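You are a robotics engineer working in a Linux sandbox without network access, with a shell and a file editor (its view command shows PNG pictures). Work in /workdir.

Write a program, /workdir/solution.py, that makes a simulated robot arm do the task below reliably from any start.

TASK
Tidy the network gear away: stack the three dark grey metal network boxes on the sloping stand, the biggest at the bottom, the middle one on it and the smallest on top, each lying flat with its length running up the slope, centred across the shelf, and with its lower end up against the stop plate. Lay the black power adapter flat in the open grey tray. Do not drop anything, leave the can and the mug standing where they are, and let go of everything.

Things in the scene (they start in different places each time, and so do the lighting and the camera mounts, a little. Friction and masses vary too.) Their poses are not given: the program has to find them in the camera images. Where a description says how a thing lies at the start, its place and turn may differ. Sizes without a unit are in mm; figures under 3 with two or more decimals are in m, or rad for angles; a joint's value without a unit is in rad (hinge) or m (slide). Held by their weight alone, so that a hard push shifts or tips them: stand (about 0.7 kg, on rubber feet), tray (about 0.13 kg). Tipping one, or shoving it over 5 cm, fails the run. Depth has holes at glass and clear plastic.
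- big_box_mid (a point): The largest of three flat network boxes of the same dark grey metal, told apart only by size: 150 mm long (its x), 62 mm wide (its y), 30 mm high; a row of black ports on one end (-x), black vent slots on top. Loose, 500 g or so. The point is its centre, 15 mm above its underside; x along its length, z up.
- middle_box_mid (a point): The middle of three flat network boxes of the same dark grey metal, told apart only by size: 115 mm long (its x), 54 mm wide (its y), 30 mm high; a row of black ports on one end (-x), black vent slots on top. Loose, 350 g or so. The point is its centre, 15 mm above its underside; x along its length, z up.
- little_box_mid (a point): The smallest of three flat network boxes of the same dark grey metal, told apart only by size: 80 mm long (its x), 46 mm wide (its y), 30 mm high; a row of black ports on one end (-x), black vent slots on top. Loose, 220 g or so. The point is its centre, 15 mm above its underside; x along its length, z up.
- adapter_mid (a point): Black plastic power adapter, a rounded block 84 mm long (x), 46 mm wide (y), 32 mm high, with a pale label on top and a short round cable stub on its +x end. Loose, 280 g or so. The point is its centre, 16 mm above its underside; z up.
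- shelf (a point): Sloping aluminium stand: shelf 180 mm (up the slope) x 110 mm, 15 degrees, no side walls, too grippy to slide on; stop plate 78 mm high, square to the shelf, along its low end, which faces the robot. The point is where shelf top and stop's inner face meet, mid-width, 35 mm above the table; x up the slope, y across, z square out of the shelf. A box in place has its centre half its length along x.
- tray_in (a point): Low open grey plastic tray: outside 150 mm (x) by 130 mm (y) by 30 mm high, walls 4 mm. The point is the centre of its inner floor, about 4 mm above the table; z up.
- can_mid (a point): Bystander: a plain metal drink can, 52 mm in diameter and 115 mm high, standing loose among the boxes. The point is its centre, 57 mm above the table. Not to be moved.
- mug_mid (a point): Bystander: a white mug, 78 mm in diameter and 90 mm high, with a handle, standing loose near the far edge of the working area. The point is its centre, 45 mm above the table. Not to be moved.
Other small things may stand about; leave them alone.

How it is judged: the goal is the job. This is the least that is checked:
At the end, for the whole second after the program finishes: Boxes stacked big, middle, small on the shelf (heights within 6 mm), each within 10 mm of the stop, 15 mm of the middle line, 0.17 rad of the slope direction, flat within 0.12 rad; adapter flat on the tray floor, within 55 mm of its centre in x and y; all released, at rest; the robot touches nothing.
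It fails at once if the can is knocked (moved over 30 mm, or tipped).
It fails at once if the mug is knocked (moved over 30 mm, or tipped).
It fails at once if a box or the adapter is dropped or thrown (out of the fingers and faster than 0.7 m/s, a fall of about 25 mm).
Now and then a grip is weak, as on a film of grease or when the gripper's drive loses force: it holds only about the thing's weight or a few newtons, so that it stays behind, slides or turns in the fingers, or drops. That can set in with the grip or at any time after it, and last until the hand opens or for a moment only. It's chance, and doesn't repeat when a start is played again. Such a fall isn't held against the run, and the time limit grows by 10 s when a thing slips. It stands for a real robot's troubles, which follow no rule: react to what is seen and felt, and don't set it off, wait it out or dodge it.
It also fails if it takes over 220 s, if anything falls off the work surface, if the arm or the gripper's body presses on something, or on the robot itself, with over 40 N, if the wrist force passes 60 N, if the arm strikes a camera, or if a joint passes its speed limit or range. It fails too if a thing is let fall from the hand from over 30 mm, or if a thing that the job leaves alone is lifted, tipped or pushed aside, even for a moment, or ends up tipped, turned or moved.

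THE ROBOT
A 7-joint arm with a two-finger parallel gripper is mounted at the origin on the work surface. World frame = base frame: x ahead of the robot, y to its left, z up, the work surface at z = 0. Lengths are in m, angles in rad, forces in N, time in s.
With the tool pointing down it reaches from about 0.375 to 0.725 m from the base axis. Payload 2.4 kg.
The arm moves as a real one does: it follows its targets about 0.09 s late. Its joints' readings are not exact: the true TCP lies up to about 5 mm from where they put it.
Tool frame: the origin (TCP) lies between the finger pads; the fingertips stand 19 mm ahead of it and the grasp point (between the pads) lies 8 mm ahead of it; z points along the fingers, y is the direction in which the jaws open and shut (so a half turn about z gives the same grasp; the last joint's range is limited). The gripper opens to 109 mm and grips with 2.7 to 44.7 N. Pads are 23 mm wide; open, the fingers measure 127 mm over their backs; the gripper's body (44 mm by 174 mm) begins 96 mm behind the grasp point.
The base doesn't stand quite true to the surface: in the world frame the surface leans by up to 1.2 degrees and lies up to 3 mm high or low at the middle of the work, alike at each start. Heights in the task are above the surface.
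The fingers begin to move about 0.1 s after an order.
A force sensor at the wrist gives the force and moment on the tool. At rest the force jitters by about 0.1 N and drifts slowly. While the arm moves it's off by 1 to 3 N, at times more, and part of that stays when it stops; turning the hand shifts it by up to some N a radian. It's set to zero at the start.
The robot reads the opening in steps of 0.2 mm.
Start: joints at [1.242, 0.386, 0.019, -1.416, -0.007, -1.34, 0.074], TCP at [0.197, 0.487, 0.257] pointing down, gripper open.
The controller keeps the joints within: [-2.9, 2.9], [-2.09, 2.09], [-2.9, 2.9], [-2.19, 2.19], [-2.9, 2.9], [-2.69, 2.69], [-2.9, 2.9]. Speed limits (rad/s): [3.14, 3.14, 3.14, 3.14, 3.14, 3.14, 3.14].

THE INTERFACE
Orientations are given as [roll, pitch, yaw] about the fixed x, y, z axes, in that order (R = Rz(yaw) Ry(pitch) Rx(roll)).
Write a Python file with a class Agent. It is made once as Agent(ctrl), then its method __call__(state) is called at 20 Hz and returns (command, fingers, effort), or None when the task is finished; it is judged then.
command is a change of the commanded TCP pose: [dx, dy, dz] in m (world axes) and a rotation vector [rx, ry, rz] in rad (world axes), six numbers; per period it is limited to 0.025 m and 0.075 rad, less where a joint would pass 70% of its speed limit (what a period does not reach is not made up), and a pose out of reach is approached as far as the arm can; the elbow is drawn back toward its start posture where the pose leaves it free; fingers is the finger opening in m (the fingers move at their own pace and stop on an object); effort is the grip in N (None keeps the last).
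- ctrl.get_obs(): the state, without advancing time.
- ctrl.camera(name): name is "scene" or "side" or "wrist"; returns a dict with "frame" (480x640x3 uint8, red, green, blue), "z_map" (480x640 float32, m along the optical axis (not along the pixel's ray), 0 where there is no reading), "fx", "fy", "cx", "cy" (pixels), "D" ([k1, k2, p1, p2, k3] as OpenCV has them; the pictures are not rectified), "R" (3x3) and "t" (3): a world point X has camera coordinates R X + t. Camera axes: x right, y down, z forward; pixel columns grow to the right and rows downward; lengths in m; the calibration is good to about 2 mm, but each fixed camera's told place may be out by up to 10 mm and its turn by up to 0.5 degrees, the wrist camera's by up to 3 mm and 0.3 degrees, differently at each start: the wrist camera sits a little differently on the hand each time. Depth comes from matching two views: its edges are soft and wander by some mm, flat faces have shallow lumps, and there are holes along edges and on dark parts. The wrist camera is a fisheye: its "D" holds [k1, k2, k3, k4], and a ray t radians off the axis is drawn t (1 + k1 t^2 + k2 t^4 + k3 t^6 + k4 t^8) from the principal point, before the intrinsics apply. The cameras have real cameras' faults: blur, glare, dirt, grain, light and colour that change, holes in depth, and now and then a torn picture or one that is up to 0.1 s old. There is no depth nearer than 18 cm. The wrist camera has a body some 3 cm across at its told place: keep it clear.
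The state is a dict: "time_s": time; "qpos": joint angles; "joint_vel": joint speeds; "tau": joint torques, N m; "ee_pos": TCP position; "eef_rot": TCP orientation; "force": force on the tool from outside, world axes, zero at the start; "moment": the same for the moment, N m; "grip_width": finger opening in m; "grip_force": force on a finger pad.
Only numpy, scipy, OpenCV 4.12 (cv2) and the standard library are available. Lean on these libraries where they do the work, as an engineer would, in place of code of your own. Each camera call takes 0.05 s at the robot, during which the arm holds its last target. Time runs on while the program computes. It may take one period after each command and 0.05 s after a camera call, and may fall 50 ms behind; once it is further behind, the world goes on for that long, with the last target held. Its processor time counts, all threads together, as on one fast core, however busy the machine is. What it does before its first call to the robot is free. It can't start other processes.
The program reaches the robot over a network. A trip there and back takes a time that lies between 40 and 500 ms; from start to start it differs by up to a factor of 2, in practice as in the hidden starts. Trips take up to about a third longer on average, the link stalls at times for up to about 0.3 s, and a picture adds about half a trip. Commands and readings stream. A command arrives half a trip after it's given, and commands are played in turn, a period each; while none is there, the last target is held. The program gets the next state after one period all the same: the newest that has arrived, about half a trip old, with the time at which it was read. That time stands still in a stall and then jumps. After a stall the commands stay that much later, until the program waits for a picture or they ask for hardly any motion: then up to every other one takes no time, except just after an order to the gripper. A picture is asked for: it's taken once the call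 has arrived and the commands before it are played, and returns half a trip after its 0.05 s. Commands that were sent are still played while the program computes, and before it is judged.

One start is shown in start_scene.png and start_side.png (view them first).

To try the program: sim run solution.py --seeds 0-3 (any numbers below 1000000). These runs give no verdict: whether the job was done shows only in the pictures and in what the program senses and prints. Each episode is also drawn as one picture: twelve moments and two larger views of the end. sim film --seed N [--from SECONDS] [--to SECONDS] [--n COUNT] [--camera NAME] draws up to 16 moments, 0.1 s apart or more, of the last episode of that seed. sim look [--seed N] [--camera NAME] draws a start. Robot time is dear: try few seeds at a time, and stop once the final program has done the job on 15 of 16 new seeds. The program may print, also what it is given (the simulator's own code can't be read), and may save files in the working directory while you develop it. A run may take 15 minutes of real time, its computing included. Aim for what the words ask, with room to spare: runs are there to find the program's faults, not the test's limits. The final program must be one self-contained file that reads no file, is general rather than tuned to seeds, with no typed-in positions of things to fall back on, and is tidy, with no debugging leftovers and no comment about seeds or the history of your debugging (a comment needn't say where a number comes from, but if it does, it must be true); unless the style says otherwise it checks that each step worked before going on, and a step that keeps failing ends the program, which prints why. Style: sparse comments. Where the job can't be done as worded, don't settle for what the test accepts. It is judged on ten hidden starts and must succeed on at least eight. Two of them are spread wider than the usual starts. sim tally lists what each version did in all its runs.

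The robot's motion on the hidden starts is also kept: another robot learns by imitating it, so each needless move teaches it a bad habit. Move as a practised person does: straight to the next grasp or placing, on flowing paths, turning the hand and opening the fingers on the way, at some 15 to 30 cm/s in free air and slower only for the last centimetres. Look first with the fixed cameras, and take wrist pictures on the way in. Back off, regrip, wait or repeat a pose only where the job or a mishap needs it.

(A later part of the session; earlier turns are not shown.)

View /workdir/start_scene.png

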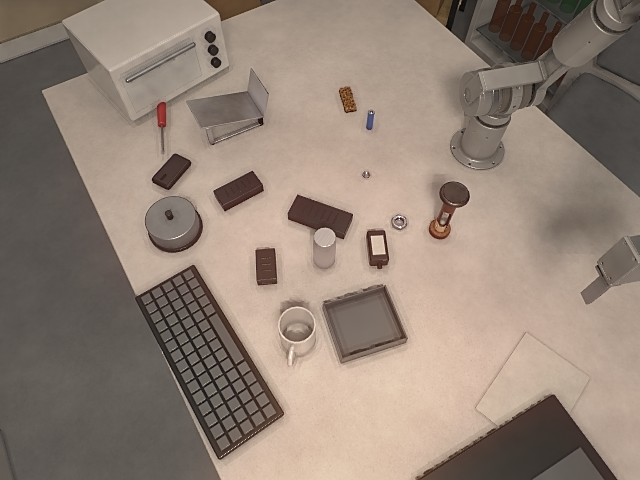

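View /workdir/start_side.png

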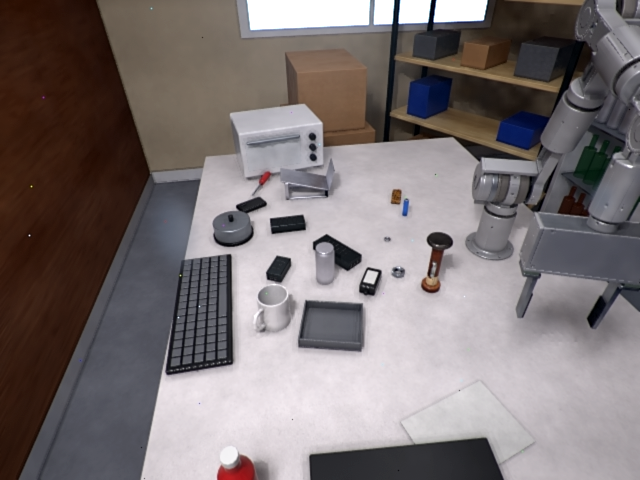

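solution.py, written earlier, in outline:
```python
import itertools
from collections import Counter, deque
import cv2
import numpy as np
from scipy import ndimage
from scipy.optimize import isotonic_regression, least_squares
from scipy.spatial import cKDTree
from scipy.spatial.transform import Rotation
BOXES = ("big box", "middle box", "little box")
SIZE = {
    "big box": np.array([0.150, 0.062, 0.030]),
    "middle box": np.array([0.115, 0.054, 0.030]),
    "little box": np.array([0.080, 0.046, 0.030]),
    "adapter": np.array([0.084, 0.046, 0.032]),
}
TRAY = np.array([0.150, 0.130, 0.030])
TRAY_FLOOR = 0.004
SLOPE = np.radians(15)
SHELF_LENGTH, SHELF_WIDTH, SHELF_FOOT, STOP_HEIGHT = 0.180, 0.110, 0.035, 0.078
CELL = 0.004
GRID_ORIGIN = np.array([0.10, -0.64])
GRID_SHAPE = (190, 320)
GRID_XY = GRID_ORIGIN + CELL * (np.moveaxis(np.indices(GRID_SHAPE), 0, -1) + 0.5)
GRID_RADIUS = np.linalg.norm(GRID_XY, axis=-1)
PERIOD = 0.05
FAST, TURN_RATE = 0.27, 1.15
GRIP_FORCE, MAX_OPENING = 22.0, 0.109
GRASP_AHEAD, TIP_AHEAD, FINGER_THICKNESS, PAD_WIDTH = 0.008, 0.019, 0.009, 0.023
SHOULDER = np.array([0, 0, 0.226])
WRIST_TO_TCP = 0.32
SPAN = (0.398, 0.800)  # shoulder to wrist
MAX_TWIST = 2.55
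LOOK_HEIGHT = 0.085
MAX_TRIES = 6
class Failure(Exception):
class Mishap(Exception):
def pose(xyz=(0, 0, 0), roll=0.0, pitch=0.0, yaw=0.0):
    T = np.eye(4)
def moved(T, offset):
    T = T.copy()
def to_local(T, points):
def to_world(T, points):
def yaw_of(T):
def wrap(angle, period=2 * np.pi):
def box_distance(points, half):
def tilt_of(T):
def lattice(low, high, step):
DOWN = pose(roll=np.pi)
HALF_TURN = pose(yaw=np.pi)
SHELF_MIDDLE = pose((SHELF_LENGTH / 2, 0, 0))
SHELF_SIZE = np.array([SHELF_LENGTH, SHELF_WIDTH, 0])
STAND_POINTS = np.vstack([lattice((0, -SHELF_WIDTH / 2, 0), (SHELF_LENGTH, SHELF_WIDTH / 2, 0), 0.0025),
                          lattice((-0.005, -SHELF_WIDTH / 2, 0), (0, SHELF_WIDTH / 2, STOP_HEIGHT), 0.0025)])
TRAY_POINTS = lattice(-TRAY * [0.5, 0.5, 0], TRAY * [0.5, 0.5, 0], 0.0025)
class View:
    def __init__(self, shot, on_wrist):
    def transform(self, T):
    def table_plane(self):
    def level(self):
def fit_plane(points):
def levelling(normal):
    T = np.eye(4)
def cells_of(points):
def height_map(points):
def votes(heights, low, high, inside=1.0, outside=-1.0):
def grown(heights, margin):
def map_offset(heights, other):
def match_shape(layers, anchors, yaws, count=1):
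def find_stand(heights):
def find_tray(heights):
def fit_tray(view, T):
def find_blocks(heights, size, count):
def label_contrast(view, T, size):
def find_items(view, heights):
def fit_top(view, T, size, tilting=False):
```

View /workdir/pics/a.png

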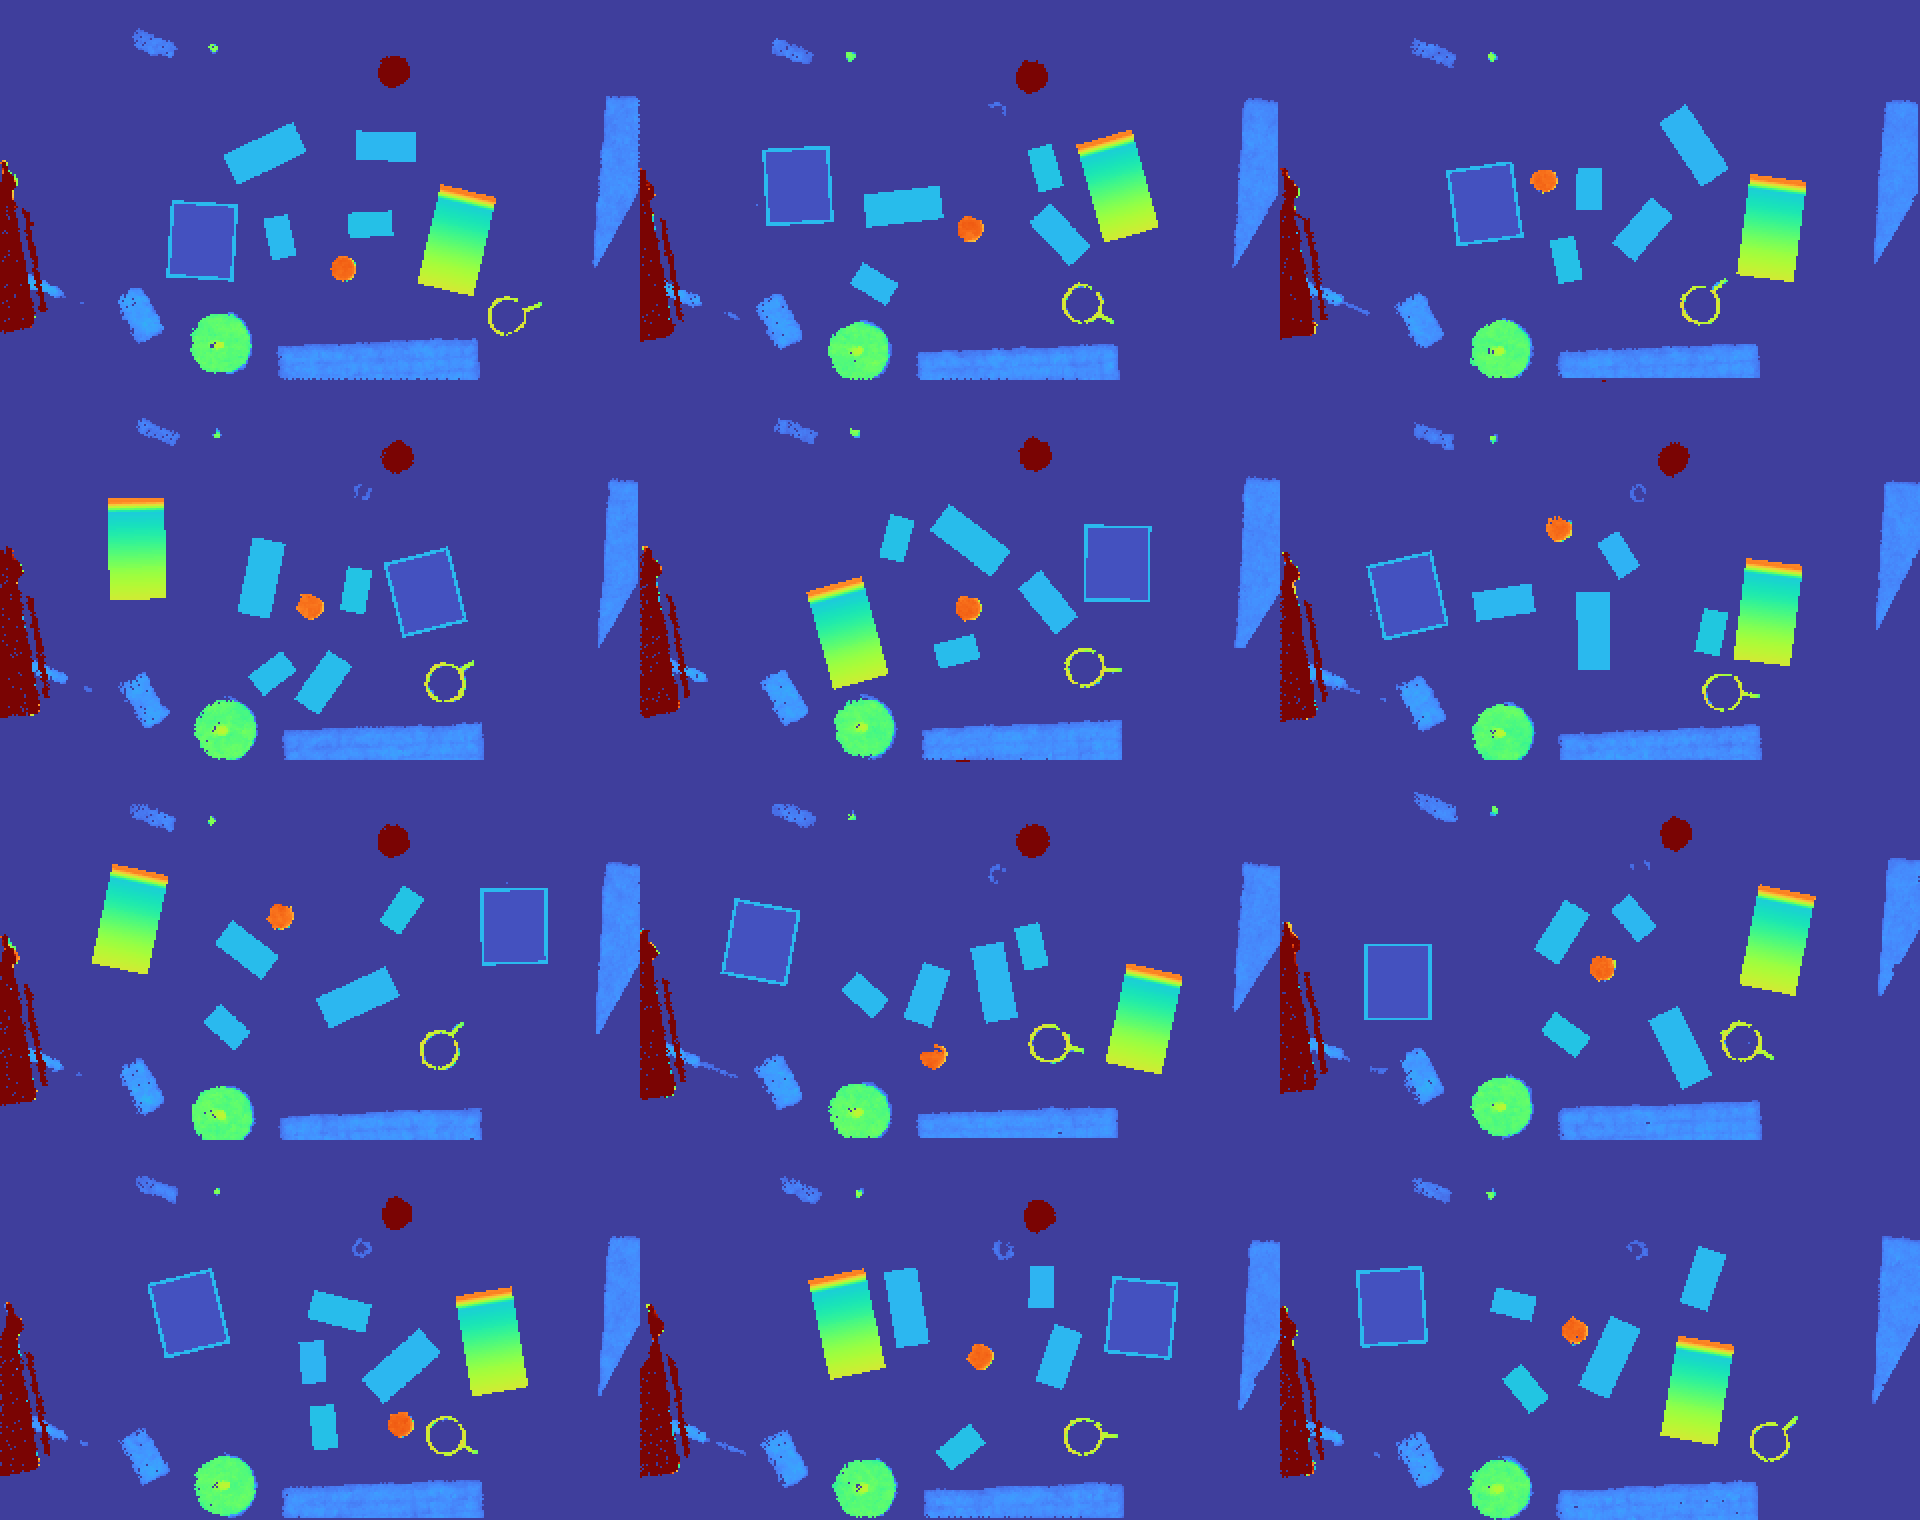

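```bash
cd /workdir; cat solution.py hook.py > dev.py; time sim run dev.py --seeds 0-2
```

```text
seed 0: ran (104.48 s, 3.74 s of it while the program computed)
  peaks (forces smoothed over 0.04 s; joint_speed as a share of its limit): {'wrist_N': 23.39, 'joint_speed': 0.38}
  printed:
    7.0 adapter  grip [-0.2 12.2  0. ] slack 12   touch True went 3.6 in 0.5s  -> err [  1.1   5.9  -0.3  -0.1   0.  179.8] True
    16.2 big box  grip [-1.2 11.   0. ] slack 12   touch True went 5.2 in 0.7s   touch True went 6.0 in 1.0s  -> err [-1.1  2.6  0.2  0.   0.8 -0.9] True
    28.7 middle box  grip [ 0.  11.1  0. ] slack 12   touch False went 0.0 in 0.0s   touch True went 5.2 in 0.8s  -> err [-133.6 -182.8  -43.7  -14.7    4.1  -74.8] False
    34.7 middle box  grip [ 0.4 12.   0. ] slack 12   touch True went 5.0 in 0.7s   touch True went 0.0 in 0.0s  -> err [-1.6 -0.9  0.4  0.1  1.  -0.3] True
    42.9 middle box aside grip [ 0.6 12.   0. ] slack 12   touch True went 5.2 in 0.9s  -> err [-132.3 -185.9  -43.9  -14.6    3.1  -78.5] False
    Trouble with the big box: it was not where it had been seen.
    SEARCH big box 50.8
      found [577.3 277.   76.6  -0.3  13.1 166. ] [150.  62.  30.] wrist
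      -> err [ -1.5   2.6   0.6  -0.2  -1.9 179.7] True
    55.3 middle box  grip [ 0.2 11.5  0. ] slack 12   touch True went 5.8 in 1.0s   touch True went 5.2 in 0.8s  -> err [-2.  -2.5  0.1 -0.8  0.9 -0.1] True
    66.4 little box  grip [-1.2 11.1  0. ] slack 12   touch True went 6.4 in 1.1s   touch True went 8.8 in 1.7s  -> err [ 0.8 -3.7 -0.  -0.1  0.1  0.7] True
    76.3 little box aside grip [ 8.4 12.1  0. ] slack 12   touch True went 5.0 in 0.7s  -> err [ 104.2 -346.4 -132.4    6.5   13.6   26.1] False
    86.5 middle box  grip [ 0.3 11.5  0. ] slack 12   touch True went 6.0 in 0.9s   touch True went 0.0 in 0.0s  -> err [-2.  -0.1  0.3 -0.4  1.  -0. ] True
    95.0 middle box aside grip [-0.  17.7  0. ] slack 12   touch True went 4.8 in 0.7s  -> err [-134.3 -183.1  -43.5  -14.5    3.1  -78.2] False
    Trouble with the big box: it was not where it had been seen.
    SEARCH big box 102.7
      found [577.2 276.4  76.3  -0.4  13.5 166.8] [150.  62.  30.] wrist
      -> err [  -1.6    2.     0.4   -0.6   -1.5 -179.3] True
    Stopped: the middle box is still not in place after 6 tries.
    saved 0
seed 1: ran (122.76 s, 7.63 s of it while the program computed)
  peaks (forces smoothed over 0.04 s; joint_speed as a share of its limit): {'wrist_N': 17.37, 'joint_speed': 0.41}
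  printed:
    7.8 adapter  grip [ 0.2 11.3  0. ] slack 12   touch True went 5.4 in 0.9s  -> err [-1.6 -2.9 -0.5 -0.6 -0.1 -0. ] True
    17.9 big box  grip [-0.5 11.2  0. ] slack 12   touch True went 7.6 in 1.3s   touch True went 6.4 in 1.1s  -> err [-1.4  3.4  0.1  0.4  0.7 -0.4] True
    30.7 middle box  grip [ 0.2 10.6  0. ] slack 12   touch True went 5.8 in 0.9s   touch True went 7.4 in 1.4s  -> err [-0.8  1.8  0.1 -0.6  0.8  0.1] True
    42.6 little box  grip [ 3.8 12.9 30. ] slack 12   touch True went 5.4 in 0.8s   touch True went 4.8 in 0.6s  -> err [ 2.6 -0.5 -0.2  0.5  1.9  0.7] True
    51.3 little box aside grip [ 4.1 13.2 30. ] slack 12   touch True went 5.2 in 0.8s  -> err [   7.8 -373.4 -107.8    1.7   15.2    8.1] False
    Trouble with the middle box: there is no room to grasp it.
      -> err [-0.8  1.1  1.1 -1.2  5.3 -0.4] False
    Trouble with the middle box: there is no room to grasp it.
    SEARCH middle box 60.0
      found [521.2 350.4 101.1  -1.9  15.4 170.6] [115.  54.  30.] scene
      -> err [  3.6   1.5   1.5  -1.7   0.4 178.9] True
    67.1 middle box aside grip [ 25.1  17.8 -10. ] slack 12   touch True went 6.2 in 1.0s  -> err [  53.8 -256.7  -95.1   -7.5   13.   -30.9] False
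    Trouble with the big box: it was not where it had been seen.
    SEARCH big box 75.2
      found [541.7 349.1  74.2   0.7  13.5 171.5] [150.  62.  30.] wrist
      -> err [  -1.9    3.2    0.4    0.7   -1.5 -180. ] True
    79.7 middle box  grip [ 0.3 11.3  0. ] slack 12   touch True went 5.6 in 1.0s   touch True went 8.0 in 1.5s  -> err [-1.4  2.6 -0.  -0.3  0.9 -0.3] True
    91.8 little box  grip [ 3.9 13.  30. ] slack 12   touch True went 5.4 in 0.8s   touch True went 8.0 in 1.4s  -> err [ 2.8 -1.6 -0.2 -0.4  1.5 -0.5] True
    101.6 little box aside grip [19.  17.6 20. ] slack 12   touch True went 4.8 in 0.7s  -> err [   8.  -374.  -108.1    2.5   15.9    8.7] False
    112.9 middle box aside grip [ 24.1  16.  -20. ] slack 12   touch True went 5.0 in 0.7s  -> err [  58.7 -257.   -96.7   -7.8   12.7  -32.2] False
    Trouble with the big box: it was not where it had been seen.
    SEARCH big box 120.9
      found [540.5 349.2  74.2  -0.1  13.5 171.4] [150.  62.  30.] wrist
      -> err [  -2.     2.6    0.4   -0.1   -1.5 -179.9] True
    Stopped: the middle box is still not in place after 6 tries.
    saved 1
seed 2: stopped at 153.09 s: the program stopped with an error, or used up its computing time (153.09 s, 3.77 s of it while the program computed)
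  peaks (forces smoothed over 0.04 s; joint_speed as a share of its limit): {'wrist_N': 21.6, 'joint_speed': 0.6}
  printed:
    Traceback (most recent call last):
      File "/workdir/dev.py", line 950, in __call__
        pickle.dump((s.log,s.ctrl.shots),open(f'/workdir/data/r{i}.pkl','wb'));print('saved',i)
        ~~~~~~~~~~~^^^^^^^^^^^^^^^^^^^^^^^^^^^^^^^^^^^^^^^^^^^^^^^^^^^^^^^^^^^
    OSError: [Errno 27] File too large
    7.5 adapter  grip [ -1.6  13.4 -10. ] slack 12   touch True went 13.0 in 2.8s  -> err [ -37.7 -134.3   -4.5   -0.4   -0.3  -24.9] False
    15.1 adapter  grip [ -1.1  13.9 -10. ] slack 12   touch True went 7.8 in 1.4s  -> err [-3.3  0.7 -0.7 -0.8 -0.4  0.3] True
    25.2 big box  grip [ -1.7  11.7 -10. ] slack 12   touch True went 7.4 in 1.2s   touch True went 6.6 in 1.2s  -> err [-1.  -1.1 -0.2 -0.   0.  -0.1] True
    39.1 middle box  grip [-1.2 10.   0. ] slack 12   touch True went 6.4 in 1.0s   touch True went 6.4 in 1.1s  -> err [-1.3  2.7  0.1 -0.2  0.7 -0.7] True
    51.7 little box  grip [-1.5  9.9  0. ] slack 12   touch True went 6.0 in 0.9s   touch True went 6.2 in 1.0s  -> err [ 1.5 -0.6 -0.2  0.4  0.1  0. ] True
    61.0 little box aside grip [ 0.1 11.9  0. ] slack 12   touch True went 5.2 in 0.9s  -> err [ 273.4  265.7 -182.7  -12.     9.1  -53.4] False
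    71.8 middle box aside grip [-0.4 15.9  0. ] slack 12   touch True went 4.4 in 0.6s  -> err [ 276.3  366.3 -159.1   -8.8   12.2  -36.4] False
    83.2 big box  grip [-1.2 10.6  0. ] slack 12   touch True went 6.8 in 1.2s   touch True went 5.6 in 0.9s  -> err [-1.4 -0.3  0.1 -0.7  0.6 -0.9] True
    94.5 middle box  grip [-0.7 10.7  0. ] slack 12   touch True went 18.6 in 1.6s   touch True went 3.0 in 0.2s  -> err [ 272.5  361.  -157.8   -9.4   12.   -37.7] False
    101.7 middle box  grip [ 0.6 12.2  0. ] slack 12   touch True went 6.0 in 0.8s   touch True went 7.4 in 1.4s  -> err [-1.3 -0.2  0.2 -0.2  0.9 -1.2] True
    114.4 little box  grip [-1.4 10.1  0. ] slack 12   touch True went 6.2 in 1.0s   touch True went 0.0 in 0.0s  -> err [ 1.3 -1.  -0.3  0.   0.2  0.8] True
    123.1 little box aside grip [ 0.3 11.8  0. ] slack 12   touch True went 5.2 in 0.8s  -> err [ 279.9  263.4 -184.8  -12.4    8.7  -55. ] False
    Trouble with the middle box: it was not where it had been seen.
    SEARCH middle box 132.1
      found [765.1 561.4  98.7   1.9  59.6 114.9] [ 54.  30. 115.] side
      -> err [ 385.9  928.5 -103.1   24.3   51.4  131.7] False
    Trouble with the big box: it was not where it had been seen.
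    SEARCH big box 135.7
      found [ 384.8 -379.1   95.    -0.5  -15.5    3.1] [150.  62.  30.] wrist
      -> err [-28.7   1.2  29.5  -0.1  -0.5   1.2] False
    Trouble with the big box: the fingers got no firm grip.
      -> err [-34.7   2.5  29.9   0.3   0.1   2.9] False
    Trouble with the big box: the fingers got no firm grip.
      -> err [-27.7   3.6  26.5  -0.2  -6.6   2.2] False
    Trouble with the big box: the fingers got no firm grip.
      -> err [-34.9   4.2  29.9  -0.    0.1   2.9] False
    Stopped: the big box is still not in place after 6 tries.
seed 0 drawn, picture: /workdir/pics/film_16_0.png
seed 1 drawn, picture: /workdir/pics/film_16_1.png
seed 2 drawn, picture: /workdir/pics/film_16_2.png
3 run

real	2m38.023s
user	0m0.029s
sys	0m0.008s
```

```bash
cd /workdir; cat > plot.py <<'E'
import pickle,sys,cv2,numpy as np
from solution import *
def plot(f,t0,t1,out):
    log=pickle.load(open(f,'rb'))[0];log=[l for l in log if t0<l[0]['time_s']<t1 and l[2] is not None]
    t=np.array([l[0]['time_s'] for l in log]);g=lambda k:np.array([l[0][k] for l in log])
    R=Rotation.from_euler('xyz',g('eef_rot'));F=R.inv().apply(g('force'))*[1,-1,-1];M=R.inv().apply(g('moment'))
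    sp=np.array([[np.linalg.norm(l[2][0][:3])*2000,np.linalg.norm(l[2][0][3:])*200] for l in log])
    rows=[('F tool',F,-8,16),('M',M,-.8,.8),('w,f',np.c_[g('grip_width')*1e3,g('grip_force')],0,110),('z',g('ee_pos')[:,2:]*1e3,0,260),('speed',sp,0,40)]
    ims=[]
    for n,Y,a,b in rows:
        im=np.full((220,1800,3),255,'u1')
        for s in range(int(t0),int(t1)+1):
            x=int((s-t0)/(t1-t0)*1800);cv2.line(im,(x,0),(x,220),(225,)*3);cv2.putText(im,str(s),(x,215),0,.35,0)
        for v in np.linspace(a,b,5):
            y=int(219-(v-a)/(b-a)*219);cv2.line(im,(0,y),(1800,y),(200,)*3);cv2.putText(im,'%.1f'%v,(0,y+12),0,.4,0)
        for y,c in zip(Y.T,[(0,0,255),(0,160,0),(255,0,0)]):cv2.polylines(im,[np.c_[(t-t0)/(t1-t0)*1800,219-(y-a)/(b-a)*219].astype('i4')],False,c)
        cv2.putText(im,n,(60,15),0,.5,0);ims.append(im)
    cv2.imwrite(out,np.vstack(ims))
plot(sys.argv[1],float(sys.argv[2]),float(sys.argv[3]),sys.argv[4])
E
python3 plot.py data/r0.pkl 0 43 pics/a.png; python3 plot.py data/r1.pkl 34 52 pics/b.png
cat > t6.py <<'E'
import pickle,cv2,numpy as np
log,shots=pickle.load(open('data/r1.pkl','rb'))
print([(i,n,round(s['time_s'],1)) for i,(n,c,s) in enumerate(shots)])
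ims=[];dd=[]
for i in (3,6,8,10):
    c=shots[i][1]
    ims.append(cv2.resize(c['frame'][160:320,240:400,::-1],None,fx=3,fy=3,interpolation=2))
    z=c['z_map'][160:320,240:400];im=cv2.applyColorMap(np.clip((z-.18)/.17*255,0,255).astype('u1'),cv2.COLORMAP_TURBO);im[z==0]=0
    dd.append(cv2.resize(im,None,fx=3,fy=3,interpolation=0))
cv2.imwrite('pics/c.png',np.vstack([np.hstack(ims),np.hstack(dd)]))
E
python3 t6.py
```

View /workdir/pics/a.png

View /workdir/pics/b.png

View /workdir/pics/c.png

```text
[(0, 'scene', 0.4), (1, 'side', 1.1), (2, 'wrist', 5.9), (3, 'wrist', 12.9), (4, 'wrist', 16.0), (5, 'wrist', 20.1), (6, 'wrist', 26.5), (7, 'wrist', 28.8), (8, 'wrist', 37.6), (9, 'wrist', 40.5), (10, 'wrist', 49.1), (11, 'wrist', 57.1), (12, 'wrist', 60.0), (13, 'scene', 62.3), (14, 'wrist', 64.5), (15, 'wrist', 72.8), (16, 'wrist', 75.2), (17, 'wrist', 77.8), (18, 'wrist', 86.9), (19, 'wrist', 89.7), (20, 'wrist', 99.0), (21, 'wrist', 107.2), (22, 'wrist', 110.3), (23, 'wrist', 118.4), (24, 'wrist', 120.9)]
```

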